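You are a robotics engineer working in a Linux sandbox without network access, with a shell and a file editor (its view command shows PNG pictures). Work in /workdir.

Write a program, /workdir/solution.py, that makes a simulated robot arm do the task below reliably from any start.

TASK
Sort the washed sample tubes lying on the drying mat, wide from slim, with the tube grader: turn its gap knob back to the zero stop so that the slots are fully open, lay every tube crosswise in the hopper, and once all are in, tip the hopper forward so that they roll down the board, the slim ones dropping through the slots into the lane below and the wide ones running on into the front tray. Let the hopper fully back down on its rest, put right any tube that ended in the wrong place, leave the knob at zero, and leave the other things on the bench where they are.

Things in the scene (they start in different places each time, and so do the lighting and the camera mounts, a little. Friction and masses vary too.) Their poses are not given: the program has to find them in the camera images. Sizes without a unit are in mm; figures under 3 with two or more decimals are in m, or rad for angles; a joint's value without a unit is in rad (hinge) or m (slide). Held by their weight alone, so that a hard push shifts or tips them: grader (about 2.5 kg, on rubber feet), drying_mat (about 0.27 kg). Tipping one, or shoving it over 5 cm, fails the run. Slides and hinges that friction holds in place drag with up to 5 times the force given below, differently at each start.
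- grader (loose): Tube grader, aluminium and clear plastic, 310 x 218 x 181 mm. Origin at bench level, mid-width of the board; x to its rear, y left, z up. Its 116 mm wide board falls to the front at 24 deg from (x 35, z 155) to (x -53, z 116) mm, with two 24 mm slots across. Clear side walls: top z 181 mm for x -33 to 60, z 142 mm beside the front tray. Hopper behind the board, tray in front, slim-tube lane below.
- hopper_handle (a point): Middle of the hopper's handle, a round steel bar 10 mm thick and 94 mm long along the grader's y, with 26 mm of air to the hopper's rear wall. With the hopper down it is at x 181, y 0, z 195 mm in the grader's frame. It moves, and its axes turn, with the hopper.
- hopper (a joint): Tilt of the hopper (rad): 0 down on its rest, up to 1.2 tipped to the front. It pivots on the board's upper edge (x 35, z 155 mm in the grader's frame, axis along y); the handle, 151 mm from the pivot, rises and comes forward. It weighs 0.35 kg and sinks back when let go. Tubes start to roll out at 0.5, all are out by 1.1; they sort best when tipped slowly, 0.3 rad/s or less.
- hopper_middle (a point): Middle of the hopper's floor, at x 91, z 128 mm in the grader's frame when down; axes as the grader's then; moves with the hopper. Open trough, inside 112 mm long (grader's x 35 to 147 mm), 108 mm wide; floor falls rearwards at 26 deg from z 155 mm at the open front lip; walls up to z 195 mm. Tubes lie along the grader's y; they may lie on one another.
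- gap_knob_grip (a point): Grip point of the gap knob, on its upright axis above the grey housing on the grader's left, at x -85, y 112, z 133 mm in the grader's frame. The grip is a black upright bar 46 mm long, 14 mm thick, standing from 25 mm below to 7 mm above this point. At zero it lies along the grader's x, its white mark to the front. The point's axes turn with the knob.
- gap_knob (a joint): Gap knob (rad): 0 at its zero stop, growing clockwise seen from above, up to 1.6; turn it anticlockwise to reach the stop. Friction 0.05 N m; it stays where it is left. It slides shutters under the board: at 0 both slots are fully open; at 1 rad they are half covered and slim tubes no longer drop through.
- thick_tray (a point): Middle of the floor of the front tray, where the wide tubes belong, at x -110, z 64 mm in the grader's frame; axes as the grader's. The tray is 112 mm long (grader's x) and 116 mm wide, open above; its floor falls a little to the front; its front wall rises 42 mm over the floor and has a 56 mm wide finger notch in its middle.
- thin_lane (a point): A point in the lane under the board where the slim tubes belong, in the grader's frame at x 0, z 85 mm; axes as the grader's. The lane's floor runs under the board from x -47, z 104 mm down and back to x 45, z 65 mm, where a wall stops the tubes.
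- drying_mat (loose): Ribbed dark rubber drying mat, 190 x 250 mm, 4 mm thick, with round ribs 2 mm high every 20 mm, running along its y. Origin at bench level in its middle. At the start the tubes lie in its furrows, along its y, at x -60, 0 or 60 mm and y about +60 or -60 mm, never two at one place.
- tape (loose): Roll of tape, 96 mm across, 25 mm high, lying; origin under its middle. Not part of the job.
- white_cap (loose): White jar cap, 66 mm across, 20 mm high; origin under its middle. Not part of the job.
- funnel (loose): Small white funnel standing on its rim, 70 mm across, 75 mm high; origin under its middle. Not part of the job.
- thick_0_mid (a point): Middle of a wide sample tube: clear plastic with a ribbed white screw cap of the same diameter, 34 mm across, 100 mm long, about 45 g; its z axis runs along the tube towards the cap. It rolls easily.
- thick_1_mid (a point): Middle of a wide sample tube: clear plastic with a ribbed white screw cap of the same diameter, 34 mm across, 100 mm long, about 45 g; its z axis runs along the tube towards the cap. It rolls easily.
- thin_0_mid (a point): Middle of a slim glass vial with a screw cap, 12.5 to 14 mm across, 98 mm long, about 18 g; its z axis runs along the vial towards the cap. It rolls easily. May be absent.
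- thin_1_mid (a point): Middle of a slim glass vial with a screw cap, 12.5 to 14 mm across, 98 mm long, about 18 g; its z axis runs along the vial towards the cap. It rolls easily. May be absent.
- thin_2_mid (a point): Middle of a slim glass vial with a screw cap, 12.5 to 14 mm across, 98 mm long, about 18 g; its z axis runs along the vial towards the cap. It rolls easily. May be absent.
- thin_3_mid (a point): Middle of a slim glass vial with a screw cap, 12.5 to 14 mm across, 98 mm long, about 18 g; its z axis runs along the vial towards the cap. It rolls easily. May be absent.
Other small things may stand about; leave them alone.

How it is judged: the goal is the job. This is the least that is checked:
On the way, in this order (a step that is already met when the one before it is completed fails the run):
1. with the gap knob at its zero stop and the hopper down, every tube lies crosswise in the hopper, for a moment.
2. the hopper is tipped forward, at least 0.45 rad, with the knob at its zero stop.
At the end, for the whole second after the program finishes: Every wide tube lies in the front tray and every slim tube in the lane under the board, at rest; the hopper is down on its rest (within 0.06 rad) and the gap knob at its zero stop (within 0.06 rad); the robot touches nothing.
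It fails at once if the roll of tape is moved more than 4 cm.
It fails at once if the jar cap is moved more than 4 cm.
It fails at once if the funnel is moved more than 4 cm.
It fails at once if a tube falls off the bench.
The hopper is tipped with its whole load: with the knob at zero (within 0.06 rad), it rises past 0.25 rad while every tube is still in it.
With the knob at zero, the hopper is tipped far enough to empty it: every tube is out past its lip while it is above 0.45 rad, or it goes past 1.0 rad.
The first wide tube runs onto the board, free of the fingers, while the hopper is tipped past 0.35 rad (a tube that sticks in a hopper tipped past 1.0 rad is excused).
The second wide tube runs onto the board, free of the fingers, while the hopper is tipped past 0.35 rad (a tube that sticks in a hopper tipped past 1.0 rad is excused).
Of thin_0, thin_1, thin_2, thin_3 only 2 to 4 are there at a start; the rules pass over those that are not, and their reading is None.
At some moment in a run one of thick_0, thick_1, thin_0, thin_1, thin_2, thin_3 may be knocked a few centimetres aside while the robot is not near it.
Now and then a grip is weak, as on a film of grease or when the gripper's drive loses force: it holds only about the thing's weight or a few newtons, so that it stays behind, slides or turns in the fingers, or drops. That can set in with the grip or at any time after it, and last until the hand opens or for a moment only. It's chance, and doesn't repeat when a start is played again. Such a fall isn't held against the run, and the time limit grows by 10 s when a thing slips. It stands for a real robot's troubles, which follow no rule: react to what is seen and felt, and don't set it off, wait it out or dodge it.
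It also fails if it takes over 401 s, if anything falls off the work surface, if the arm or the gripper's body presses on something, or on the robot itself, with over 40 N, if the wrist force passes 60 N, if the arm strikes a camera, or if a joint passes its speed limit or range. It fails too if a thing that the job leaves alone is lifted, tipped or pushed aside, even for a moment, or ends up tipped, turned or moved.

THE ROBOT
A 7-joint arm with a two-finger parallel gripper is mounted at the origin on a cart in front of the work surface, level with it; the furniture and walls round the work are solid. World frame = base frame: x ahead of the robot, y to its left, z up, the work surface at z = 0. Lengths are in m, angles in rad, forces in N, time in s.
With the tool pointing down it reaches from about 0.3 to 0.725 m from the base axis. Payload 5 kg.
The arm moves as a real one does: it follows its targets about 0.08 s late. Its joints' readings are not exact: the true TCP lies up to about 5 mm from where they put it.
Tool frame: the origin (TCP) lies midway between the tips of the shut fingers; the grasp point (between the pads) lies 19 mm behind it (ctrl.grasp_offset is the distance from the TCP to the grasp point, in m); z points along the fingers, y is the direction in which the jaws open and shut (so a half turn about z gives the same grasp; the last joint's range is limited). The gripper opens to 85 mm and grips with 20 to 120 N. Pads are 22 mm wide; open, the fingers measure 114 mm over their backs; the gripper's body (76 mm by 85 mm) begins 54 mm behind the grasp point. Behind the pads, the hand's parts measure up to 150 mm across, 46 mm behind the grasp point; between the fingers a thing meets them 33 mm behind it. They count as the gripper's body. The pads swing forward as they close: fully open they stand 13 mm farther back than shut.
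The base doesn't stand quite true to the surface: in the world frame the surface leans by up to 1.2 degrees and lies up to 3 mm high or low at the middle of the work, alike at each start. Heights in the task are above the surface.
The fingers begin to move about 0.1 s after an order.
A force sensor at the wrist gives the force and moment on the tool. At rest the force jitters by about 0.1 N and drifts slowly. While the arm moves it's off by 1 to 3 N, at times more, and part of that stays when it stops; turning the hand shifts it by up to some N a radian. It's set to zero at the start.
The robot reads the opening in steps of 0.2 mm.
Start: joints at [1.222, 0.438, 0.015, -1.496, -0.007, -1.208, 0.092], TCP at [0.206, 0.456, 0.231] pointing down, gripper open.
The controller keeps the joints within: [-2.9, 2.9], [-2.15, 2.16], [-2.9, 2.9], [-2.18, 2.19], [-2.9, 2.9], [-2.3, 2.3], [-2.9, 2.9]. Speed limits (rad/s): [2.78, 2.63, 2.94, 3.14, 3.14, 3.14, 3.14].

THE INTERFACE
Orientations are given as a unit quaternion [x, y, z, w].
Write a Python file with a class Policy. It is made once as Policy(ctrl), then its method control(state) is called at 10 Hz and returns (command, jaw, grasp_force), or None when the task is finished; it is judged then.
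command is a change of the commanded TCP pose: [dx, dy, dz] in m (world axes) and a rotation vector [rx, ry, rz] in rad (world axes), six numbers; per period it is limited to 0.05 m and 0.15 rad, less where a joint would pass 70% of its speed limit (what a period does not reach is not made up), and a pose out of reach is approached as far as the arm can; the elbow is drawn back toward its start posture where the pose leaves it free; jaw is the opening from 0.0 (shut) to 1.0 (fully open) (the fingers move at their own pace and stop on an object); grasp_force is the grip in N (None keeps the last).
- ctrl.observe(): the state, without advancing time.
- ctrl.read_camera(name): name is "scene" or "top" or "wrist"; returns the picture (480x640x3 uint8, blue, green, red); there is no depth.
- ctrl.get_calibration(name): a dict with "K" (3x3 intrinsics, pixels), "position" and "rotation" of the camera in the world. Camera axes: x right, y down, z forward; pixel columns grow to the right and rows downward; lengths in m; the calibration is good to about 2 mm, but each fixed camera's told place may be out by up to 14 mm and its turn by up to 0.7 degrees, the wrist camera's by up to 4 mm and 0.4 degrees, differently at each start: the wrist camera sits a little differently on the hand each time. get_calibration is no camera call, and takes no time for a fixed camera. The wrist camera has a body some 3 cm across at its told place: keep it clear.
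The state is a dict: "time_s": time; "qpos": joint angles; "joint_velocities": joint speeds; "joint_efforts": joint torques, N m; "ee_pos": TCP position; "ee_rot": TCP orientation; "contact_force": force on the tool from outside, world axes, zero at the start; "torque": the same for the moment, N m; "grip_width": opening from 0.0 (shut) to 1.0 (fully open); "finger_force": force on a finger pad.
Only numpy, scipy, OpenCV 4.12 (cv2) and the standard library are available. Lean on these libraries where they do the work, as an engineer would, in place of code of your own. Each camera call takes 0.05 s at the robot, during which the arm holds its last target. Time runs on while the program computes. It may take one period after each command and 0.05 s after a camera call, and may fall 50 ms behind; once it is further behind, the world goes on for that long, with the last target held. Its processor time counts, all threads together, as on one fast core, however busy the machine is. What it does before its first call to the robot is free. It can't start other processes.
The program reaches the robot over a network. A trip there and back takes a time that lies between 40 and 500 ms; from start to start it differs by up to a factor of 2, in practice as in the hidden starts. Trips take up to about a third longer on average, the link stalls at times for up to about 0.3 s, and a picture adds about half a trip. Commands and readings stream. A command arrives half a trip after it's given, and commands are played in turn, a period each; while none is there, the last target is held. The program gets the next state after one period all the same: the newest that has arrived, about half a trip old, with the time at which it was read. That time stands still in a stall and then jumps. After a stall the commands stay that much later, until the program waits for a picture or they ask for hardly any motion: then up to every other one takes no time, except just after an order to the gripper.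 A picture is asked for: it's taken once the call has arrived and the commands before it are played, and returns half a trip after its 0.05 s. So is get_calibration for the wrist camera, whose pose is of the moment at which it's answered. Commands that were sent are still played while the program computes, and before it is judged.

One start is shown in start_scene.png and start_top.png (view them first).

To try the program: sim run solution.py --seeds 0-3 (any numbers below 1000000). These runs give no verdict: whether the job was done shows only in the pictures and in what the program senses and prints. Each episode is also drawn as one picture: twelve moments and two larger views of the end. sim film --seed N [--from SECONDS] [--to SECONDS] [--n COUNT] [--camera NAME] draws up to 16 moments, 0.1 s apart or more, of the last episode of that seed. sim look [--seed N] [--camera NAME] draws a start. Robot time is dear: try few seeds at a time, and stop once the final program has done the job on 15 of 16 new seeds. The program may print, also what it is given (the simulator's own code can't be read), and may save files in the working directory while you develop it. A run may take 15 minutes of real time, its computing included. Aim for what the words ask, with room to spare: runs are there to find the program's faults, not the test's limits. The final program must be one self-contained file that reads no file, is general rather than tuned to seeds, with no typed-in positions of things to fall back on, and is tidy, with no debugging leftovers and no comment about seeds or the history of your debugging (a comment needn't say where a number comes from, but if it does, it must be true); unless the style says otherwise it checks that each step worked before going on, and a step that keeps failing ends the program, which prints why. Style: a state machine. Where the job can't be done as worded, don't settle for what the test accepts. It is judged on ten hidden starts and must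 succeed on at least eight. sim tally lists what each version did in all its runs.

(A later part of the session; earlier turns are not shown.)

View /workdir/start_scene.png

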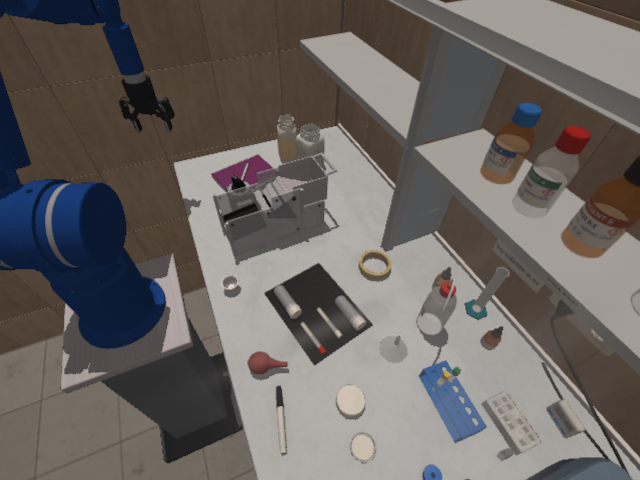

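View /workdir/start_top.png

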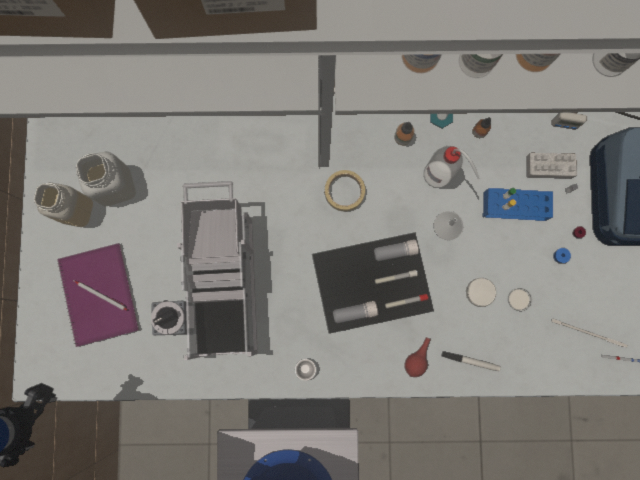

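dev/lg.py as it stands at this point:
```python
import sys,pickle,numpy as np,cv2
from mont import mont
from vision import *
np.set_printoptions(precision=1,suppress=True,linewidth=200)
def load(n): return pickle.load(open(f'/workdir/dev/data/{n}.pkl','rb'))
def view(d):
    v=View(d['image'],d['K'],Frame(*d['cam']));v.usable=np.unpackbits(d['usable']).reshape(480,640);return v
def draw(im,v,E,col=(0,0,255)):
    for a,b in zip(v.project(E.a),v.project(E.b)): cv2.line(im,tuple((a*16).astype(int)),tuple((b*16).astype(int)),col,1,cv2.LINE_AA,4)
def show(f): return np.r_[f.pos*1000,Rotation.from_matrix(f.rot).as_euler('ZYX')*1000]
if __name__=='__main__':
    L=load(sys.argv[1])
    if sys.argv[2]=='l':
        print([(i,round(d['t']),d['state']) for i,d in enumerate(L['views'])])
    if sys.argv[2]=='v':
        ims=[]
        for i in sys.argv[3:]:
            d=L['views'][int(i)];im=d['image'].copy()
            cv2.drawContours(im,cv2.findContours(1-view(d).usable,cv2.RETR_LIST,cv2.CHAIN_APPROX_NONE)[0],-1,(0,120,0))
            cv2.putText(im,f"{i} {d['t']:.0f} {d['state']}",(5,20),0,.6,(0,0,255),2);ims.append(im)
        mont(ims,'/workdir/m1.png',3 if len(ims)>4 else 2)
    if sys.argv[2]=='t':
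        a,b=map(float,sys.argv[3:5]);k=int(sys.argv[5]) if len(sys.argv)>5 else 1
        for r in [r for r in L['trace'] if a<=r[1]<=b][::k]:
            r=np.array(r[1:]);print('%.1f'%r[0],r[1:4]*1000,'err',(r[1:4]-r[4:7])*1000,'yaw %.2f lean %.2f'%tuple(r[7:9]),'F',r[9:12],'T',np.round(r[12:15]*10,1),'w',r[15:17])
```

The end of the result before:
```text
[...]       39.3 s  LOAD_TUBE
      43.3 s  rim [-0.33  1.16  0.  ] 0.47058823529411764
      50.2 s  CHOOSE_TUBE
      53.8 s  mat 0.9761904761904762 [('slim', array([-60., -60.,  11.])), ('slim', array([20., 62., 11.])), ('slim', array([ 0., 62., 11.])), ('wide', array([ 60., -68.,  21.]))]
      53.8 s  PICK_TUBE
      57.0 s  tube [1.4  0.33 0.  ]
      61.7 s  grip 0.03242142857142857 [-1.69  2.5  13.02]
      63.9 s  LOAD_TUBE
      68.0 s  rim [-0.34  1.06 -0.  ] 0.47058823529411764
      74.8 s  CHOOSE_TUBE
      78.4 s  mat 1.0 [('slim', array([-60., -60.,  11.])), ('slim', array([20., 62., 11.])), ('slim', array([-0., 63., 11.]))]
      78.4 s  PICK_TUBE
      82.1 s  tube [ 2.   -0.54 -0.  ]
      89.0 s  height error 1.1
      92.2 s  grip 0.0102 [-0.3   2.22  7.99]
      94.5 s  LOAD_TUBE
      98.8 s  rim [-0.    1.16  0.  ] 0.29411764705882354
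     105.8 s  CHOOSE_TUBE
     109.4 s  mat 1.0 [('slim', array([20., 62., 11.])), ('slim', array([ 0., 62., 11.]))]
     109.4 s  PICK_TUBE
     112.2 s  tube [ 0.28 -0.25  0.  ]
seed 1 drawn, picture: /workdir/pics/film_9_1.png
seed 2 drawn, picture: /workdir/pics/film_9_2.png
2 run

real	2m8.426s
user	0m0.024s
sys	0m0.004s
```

```bash
cd /workdir/dev; python3 lg.py 06bcd82b l; python3 lg.py 06bcd82b v 6 7 8 9 10 12 13 14; python3 lg.py 06bcd82b t 74 78 2;python3 lg.py 06bcd82b t 43 47 2
```

View /workdir/m1.png

View /workdir/pics/film_9_2.png

```text
[(0, 0, 'SURVEY'), (1, 6, 'MEASURE_GRADER'), (2, 9, 'CHECK_KNOB'), (3, 24, 'CHECK_KNOB'), (4, 29, 'CHOOSE_TUBE'), (5, 32, 'PICK_TUBE'), (6, 38, 'PICK_TUBE'), (7, 43, 'LOAD_TUBE'), (8, 49, 'LOAD_TUBE'), (9, 53, 'CHOOSE_TUBE'), (10, 56, 'PICK_TUBE'), (11, 59, 'CHOOSE_TUBE'), (12, 62, 'PICK_TUBE'), (13, 69, 'PICK_TUBE'), (14, 74, 'LOAD_TUBE')]
74.1 [558.1 188.7 227.7] err [0.2 0.3 1.7] yaw 1.71 lean 0.00 F [ 0.3  0.2 -0.6] T [ 0.1 -0.1 -0.1] w [32.2 39.7]
74.3 [558.1 188.7 227.7] err [ 0.2  0.2 10.1] yaw 1.71 lean 0.00 F [ 0.6  0.1 -0.4] T [-0.  -0.2 -0.3] w [32.2 39.7]
74.5 [559.5 189.7 227.2] err [ 1.6  1.  19.3] yaw 1.71 lean 0.00 F [-0.5  0.  -0.8] T [-0. -0.  0.] w [32.2 39.7]
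74.7 [560.1 189.5 219. ] err [ 2.2  0.7 20.7] yaw 1.71 lean 0.00 F [ 0.4 -0.4  0.1] T [ 0.  -0.1  0. ] w [32.2 39.7]
74.9 [558.4 189.3 207. ] err [ 0.5  0.3 18.3] yaw 1.71 lean 0.00 F [ 0.4 -0.   2.8] T [-1.4 -0.1  0.2] w [32.2 39.9]
75.1 [558.8 188.  200. ] err [ 0.9 -0.9 13.9] yaw 1.71 lean 0.00 F [ 1.4 -3.3  6.2] T [-4.2 -1.3 -0.3] w [32.2 40.7]
75.3 [559.1 188.  191.1] err [  1.2  -0.8 -10.1] yaw 1.71 lean 0.00 F [ 1.4 -5.3  6.1] T [-7.2 -1.1 -0. ] w [32.2 41.6]
75.5 [558.5 187.7 184.9] err [  0.6  -0.9 -33.6] yaw 1.71 lean 0.00 F [ 3.6 -4.5  6.1] T [-5.7 -6.  -1.5] w [32.2 42.3]
75.7 [555.9 186.6 192.8] err [ -2.   -1.9 -34.4] yaw 1.71 lean 0.00 F [1.1 0.3 0.9] T [-0.  -0.  -0.1] w [32.2 41.6]
75.9 [558.2 187.4 215.6] err [  0.3  -1.  -11.6] yaw 1.71 lean 0.00 F [ 1.4  0.5 -0.5] T [-0.1 -0.1 -0.1] w [32.2 41.6]
76.1 [557.9 191.4 228.2] err [0.1 2.9 1. ] yaw 1.71 lean 0.00 F [-0.2  0.6  0.3] T [0.4 0.1 0.1] w [32.2 41.5]
76.3 [557.8 189.9 228.4] err [-0.   1.4  1.1] yaw 1.71 lean 0.00 F [ 0.1  0.1 -0.5] T [-0.1 -0.1  0.1] w [32.2 41.5]
43.0 [557.4 188.6 227.4] err [-0.5 -0.1 14.6] yaw 1.71 lean 0.00 F [ 0.3  0.4 -0.2] T [ 0.1 -0.  -0.1] w [32.4 39.9]
43.2 [560.5 189.9 224.8] err [ 2.6  1.2 21.7] yaw 1.71 lean 0.00 F [-0.2  0.7 -0.2] T [ 0.1 -0.3 -0.1] w [32.4 39.9]
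43.4 [558.8 189.1 215.7] err [ 0.9  0.2 22.2] yaw 1.71 lean 0.00 F [-0.6 -0.6 -0.5] T [ 0.   0.  -0.1] w [32.4 39.9]
43.6 [558.3 189.2 203.8] err [ 0.4  0.2 19.9] yaw 1.71 lean 0.00 F [0.6 0.  0.2] T [0.  0.1 0.1] w [32.4 39.9]
43.8 [558.2 189.2 196.6] err [ 0.2  0.1 22.3] yaw 1.71 lean 0.00 F [ 1.   0.5 -0.1] T [ 0.1 -0.1 -0.2] w [32.4 39.9]
44.0 [558.1 189.3 185.7] err [ 0.2  0.1 21. ] yaw 1.71 lean 0.00 F [0.1 0.5 0.2] T [ 0.1 -0.1 -0.1] w [32.4 39.9]
44.2 [558.2 189.4 174.5] err [ 0.2  0.1 14.6] yaw 1.71 lean 0.00 F [-0.3  0.4 -0.6] T [-0.1  0.   0. ] w [32.4 39.9]
44.4 [558.1 189.5 165.3] err [0.1 0.2 5.4] yaw 1.71 lean 0.00 F [ 0.8 -0.1 -0.3] T [ 0.1 -0.1 -0.1] w [32.4 39.9]
44.6 [557.8 189.4 159.9] err [-0.2  0.1  0.1] yaw 1.71 lean 0.00 F [ 0.8  0.1 -0.8] T [-0.   0.1 -0.1] w [32.4 39.9]
44.8 [557.9 189.5 159.8] err [-0.1  0.2 -0. ] yaw 1.71 lean 0.00 F [ 0.5 -0.1 -1. ] T [ 0.  -0.1 -0.1] w [32.4 39.9]
45.0 [557.8 189.5 159.9] err [-0.2  0.2  0. ] yaw 1.71 lean 0.00 F [ 0.6 -0.1 -0.9] T [-0.  -0.1 -0.1] w [32.4 39.9]
45.2 [557.7 189.4 159.9] err [-0.3  0.1  0. ] yaw 1.71 lean 0.00 F [ 0.4 -0.  -0.7] T [-0.1 -0.  -0. ] w [32.4 39.9]
45.4 [557.7 189.4 159.9] err [-0.3  0.1  0. ] yaw 1.71 lean 0.00 F [ 0.7  0.  -0.2] T [-0.  -0.4 -0.1] w [43.9  0.1]
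45.6 [557.6 189.4 159.9] err [-0.4  0.1  0.1] yaw 1.71 lean 0.00 F [ 0.7  0.1 -0.4] T [-0.1 -0.6 -0.1] w [44.1  0.1]
45.8 [557.6 189.3 159.9] err [-0.4  0.1 -2.4] yaw 1.71 lean 0.00 F [ 0.7 -0.1 -0. ] T [ 0.1 -0.7 -0.1] w [44.1  0.2]
46.0 [557.5 189.3 160. ] err [ -0.5   0.1 -14.9] yaw 1.71 lean 0.00 F [0.8 0.3 0.1] T [ 0.3 -0.9 -0.1] w [44.1  0.2]
46.2 [558.9 190.  160.9] err [  0.9   0.7 -36.5] yaw 1.71 lean 0.00 F [0.2 0.3 0. ] T [-0.  -0.3 -0.1] w [44.1  0.1]
46.4 [557.7 188.6 169.2] err [ -0.3  -0.6 -50.8] yaw 1.71 lean 0.00 F [-0.8  1.7 -0.5] T [0. 0. 0.] w [44.1  0. ]
46.6 [558.3 188.5 195.6] err [  0.3  -0.8 -37. ] yaw 1.71 lean 0.00 F [-0.  -0.9 -0.5] T [-0.1  0.   0. ] w [44.1  0. ]
46.8 [558.  191.8 218.8] err [  0.    2.5 -16.2] yaw 1.71 lean 0.00 F [ 0.6  0.6 -0.5] T [ 0.1  0.1 -0. ] w [44.1  0. ]
47.0 [558.1 191.  230.3] err [-0.7  5.1 -6.1] yaw 1.71 lean 0.00 F [-0.1  0.3  1.1] T [-0.1 -0.  -0.1] w [44.1  0. ]
```

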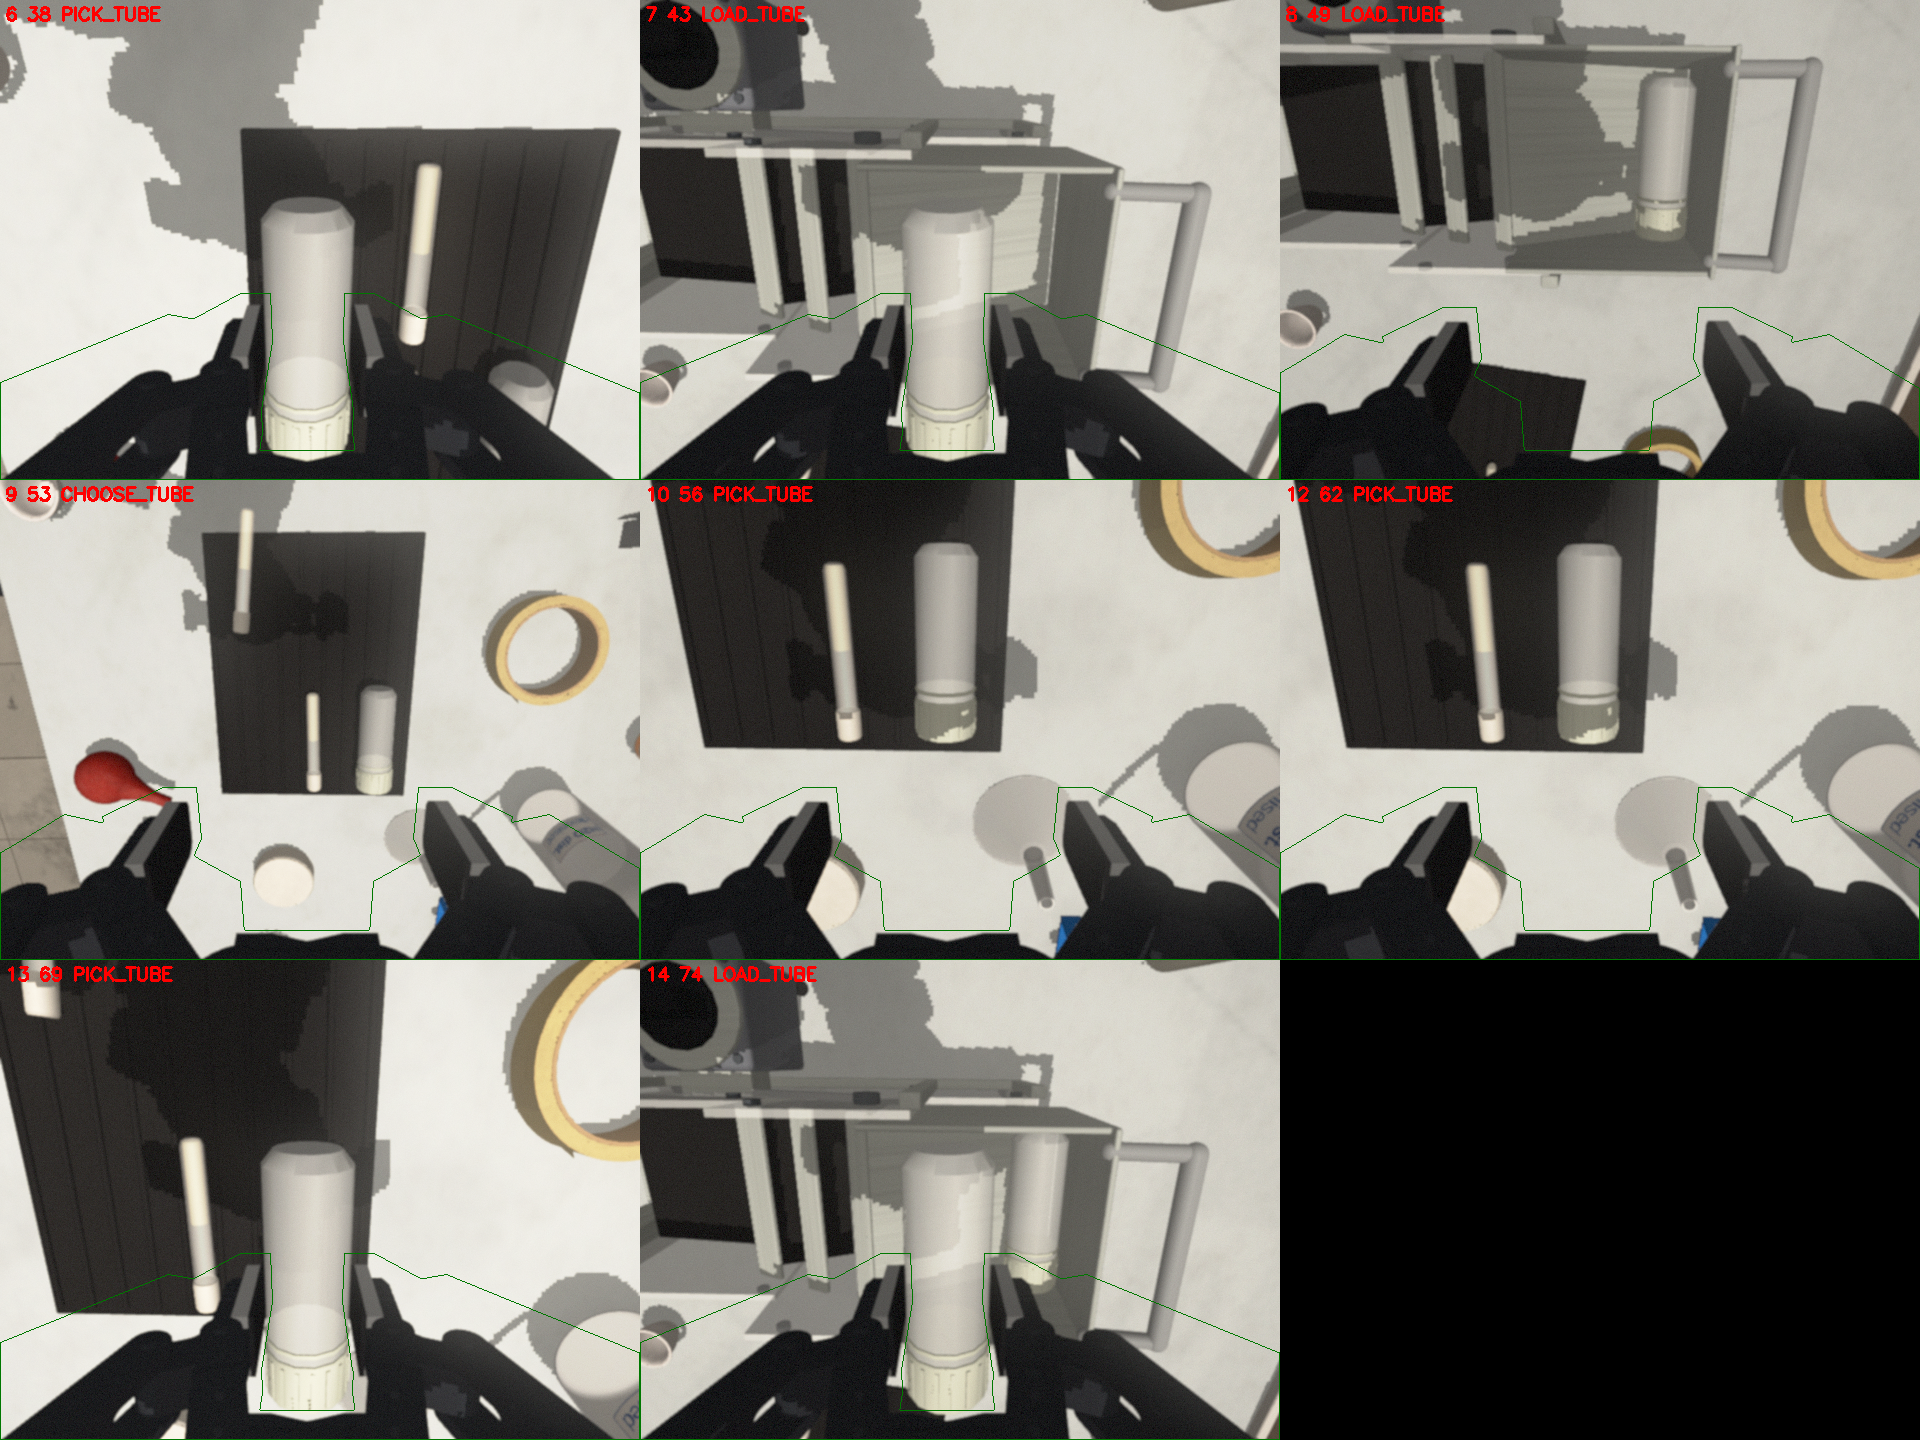

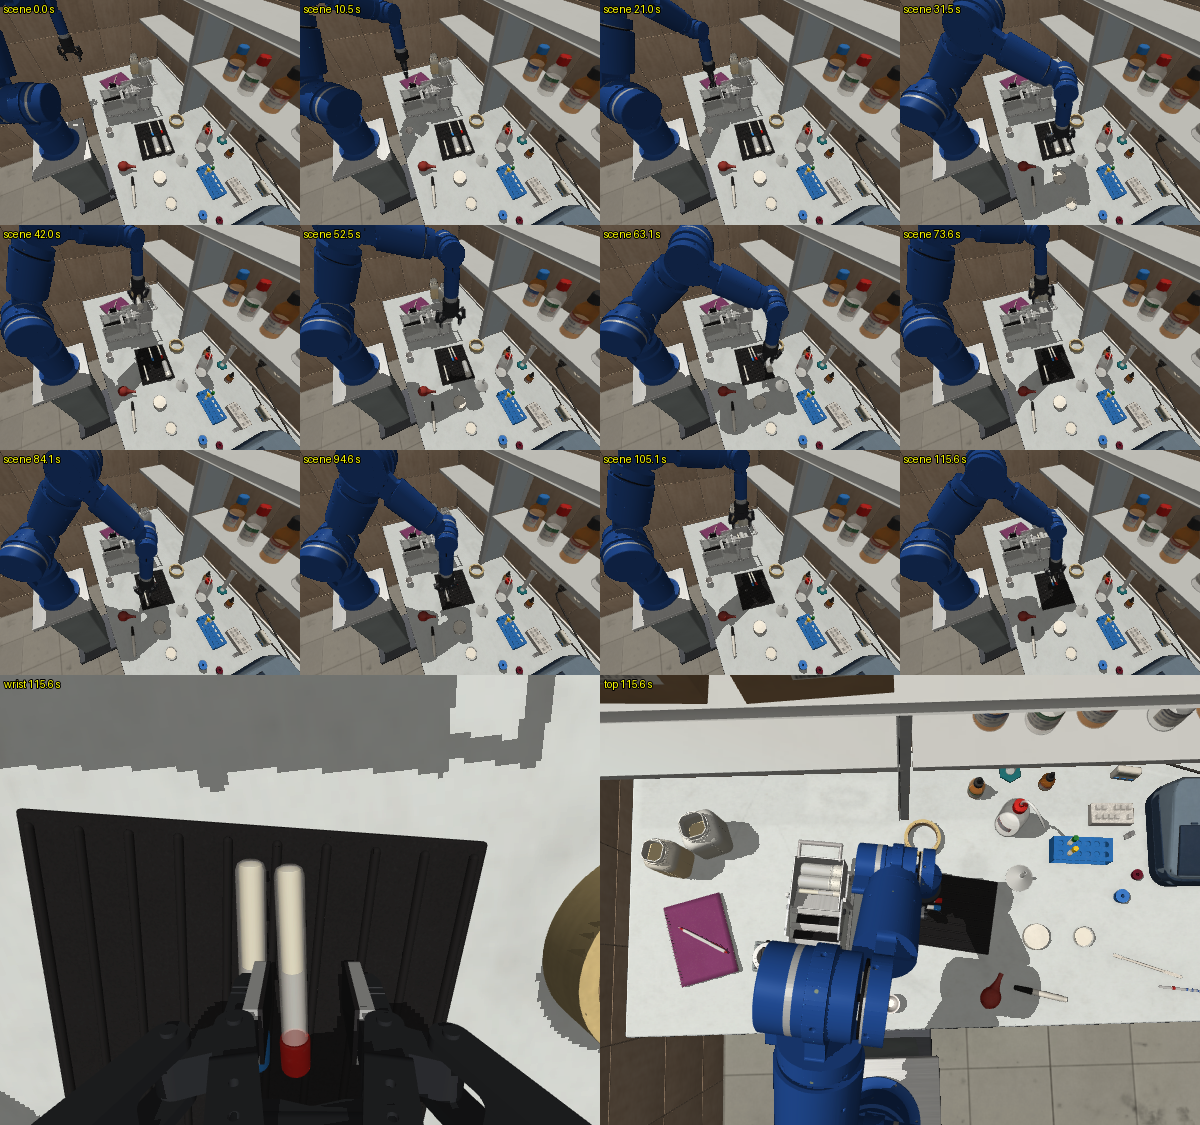

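```bash
cd /workdir/dev; cat > t3.py <<'E'
from lg import *
L=load('06bcd82b');ims=[]
for i in (4,5,9,10,11,12):
    d=L['views'][i];v=view(d);m=Frame(*L['views'][i+(d['state']=='CHOOSE_TUBE')]['mat']);im=v.image.copy()
    for u in find_tubes(v,m*Frame([0,0,MAT_TOP]),MAT_HALF,np.radians(np.arange(60,120,5))): print(i,u.kind,show(m.inverse()*u.frame));draw(im,v,tube_outline(v,*u))
    draw(im,v,placed(MAT_EDGES,m),(0,255,0))
    ims.append(cv2.resize(im[:360,140:500],None,fx=1.7,fy=1.7))
mont(ims,'../m1.png',3)
for i in (6,13): print(show(m.inverse()*Frame(*L['views'][i]['tool'])))
E
python3 t3.py
```

View /workdir/m1.png

```text
4 slim [   1.2  -65.3   10.7 1588.8    0.     0. ]
4 slim [  -0.3   58.4   10.7 1569.2    0.     0. ]
4 wide [ -60.4   53.6   21.  1567.8    0.     0. ]
4 wide [  60.6  -64.4   21.  1574.     0.     0. ]
5 slim [   0.5   57.4   10.7 1546.1    0.     0. ]
5 wide [ -60.2   53.3   21.  1565.5    0.     0. ]
5 slim [   0.9  -65.6   10.7 1593.9    0.     0. ]
9 slim [   1.2  -64.6   10.7 1591.4    0.     0. ]
9 wide [  60.6  -63.    21.  1575.8    0.     0. ]
9 slim [ -58.7   91.2   10.7 1441.4    0.     0. ]
10 slim [   1.   -64.7   10.7 1580.     0.     0. ]
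10 wide [  60.2  -56.9   21.  1578.3    0.     0. ]
11 slim [   1.3  -65.2   10.7 1590.1    0.     0. ]
11 wide [  60.8  -62.8   21.  1577.8    0.     0. ]
11 slim [ -59.6   91.4   10.7 1475.5    0.     0. ]
12 slim [   0.6  -64.9   10.7 1603.5    0.     0. ]
12 wide [  60.7  -56.7   21.  1577.1    0.     0. ]
[  -57.8    53.8    71.5  1571.2     6.4 -3110.1]
[   62.7   -60.8    71.5  1577.6     5.3 -3111.2]
```

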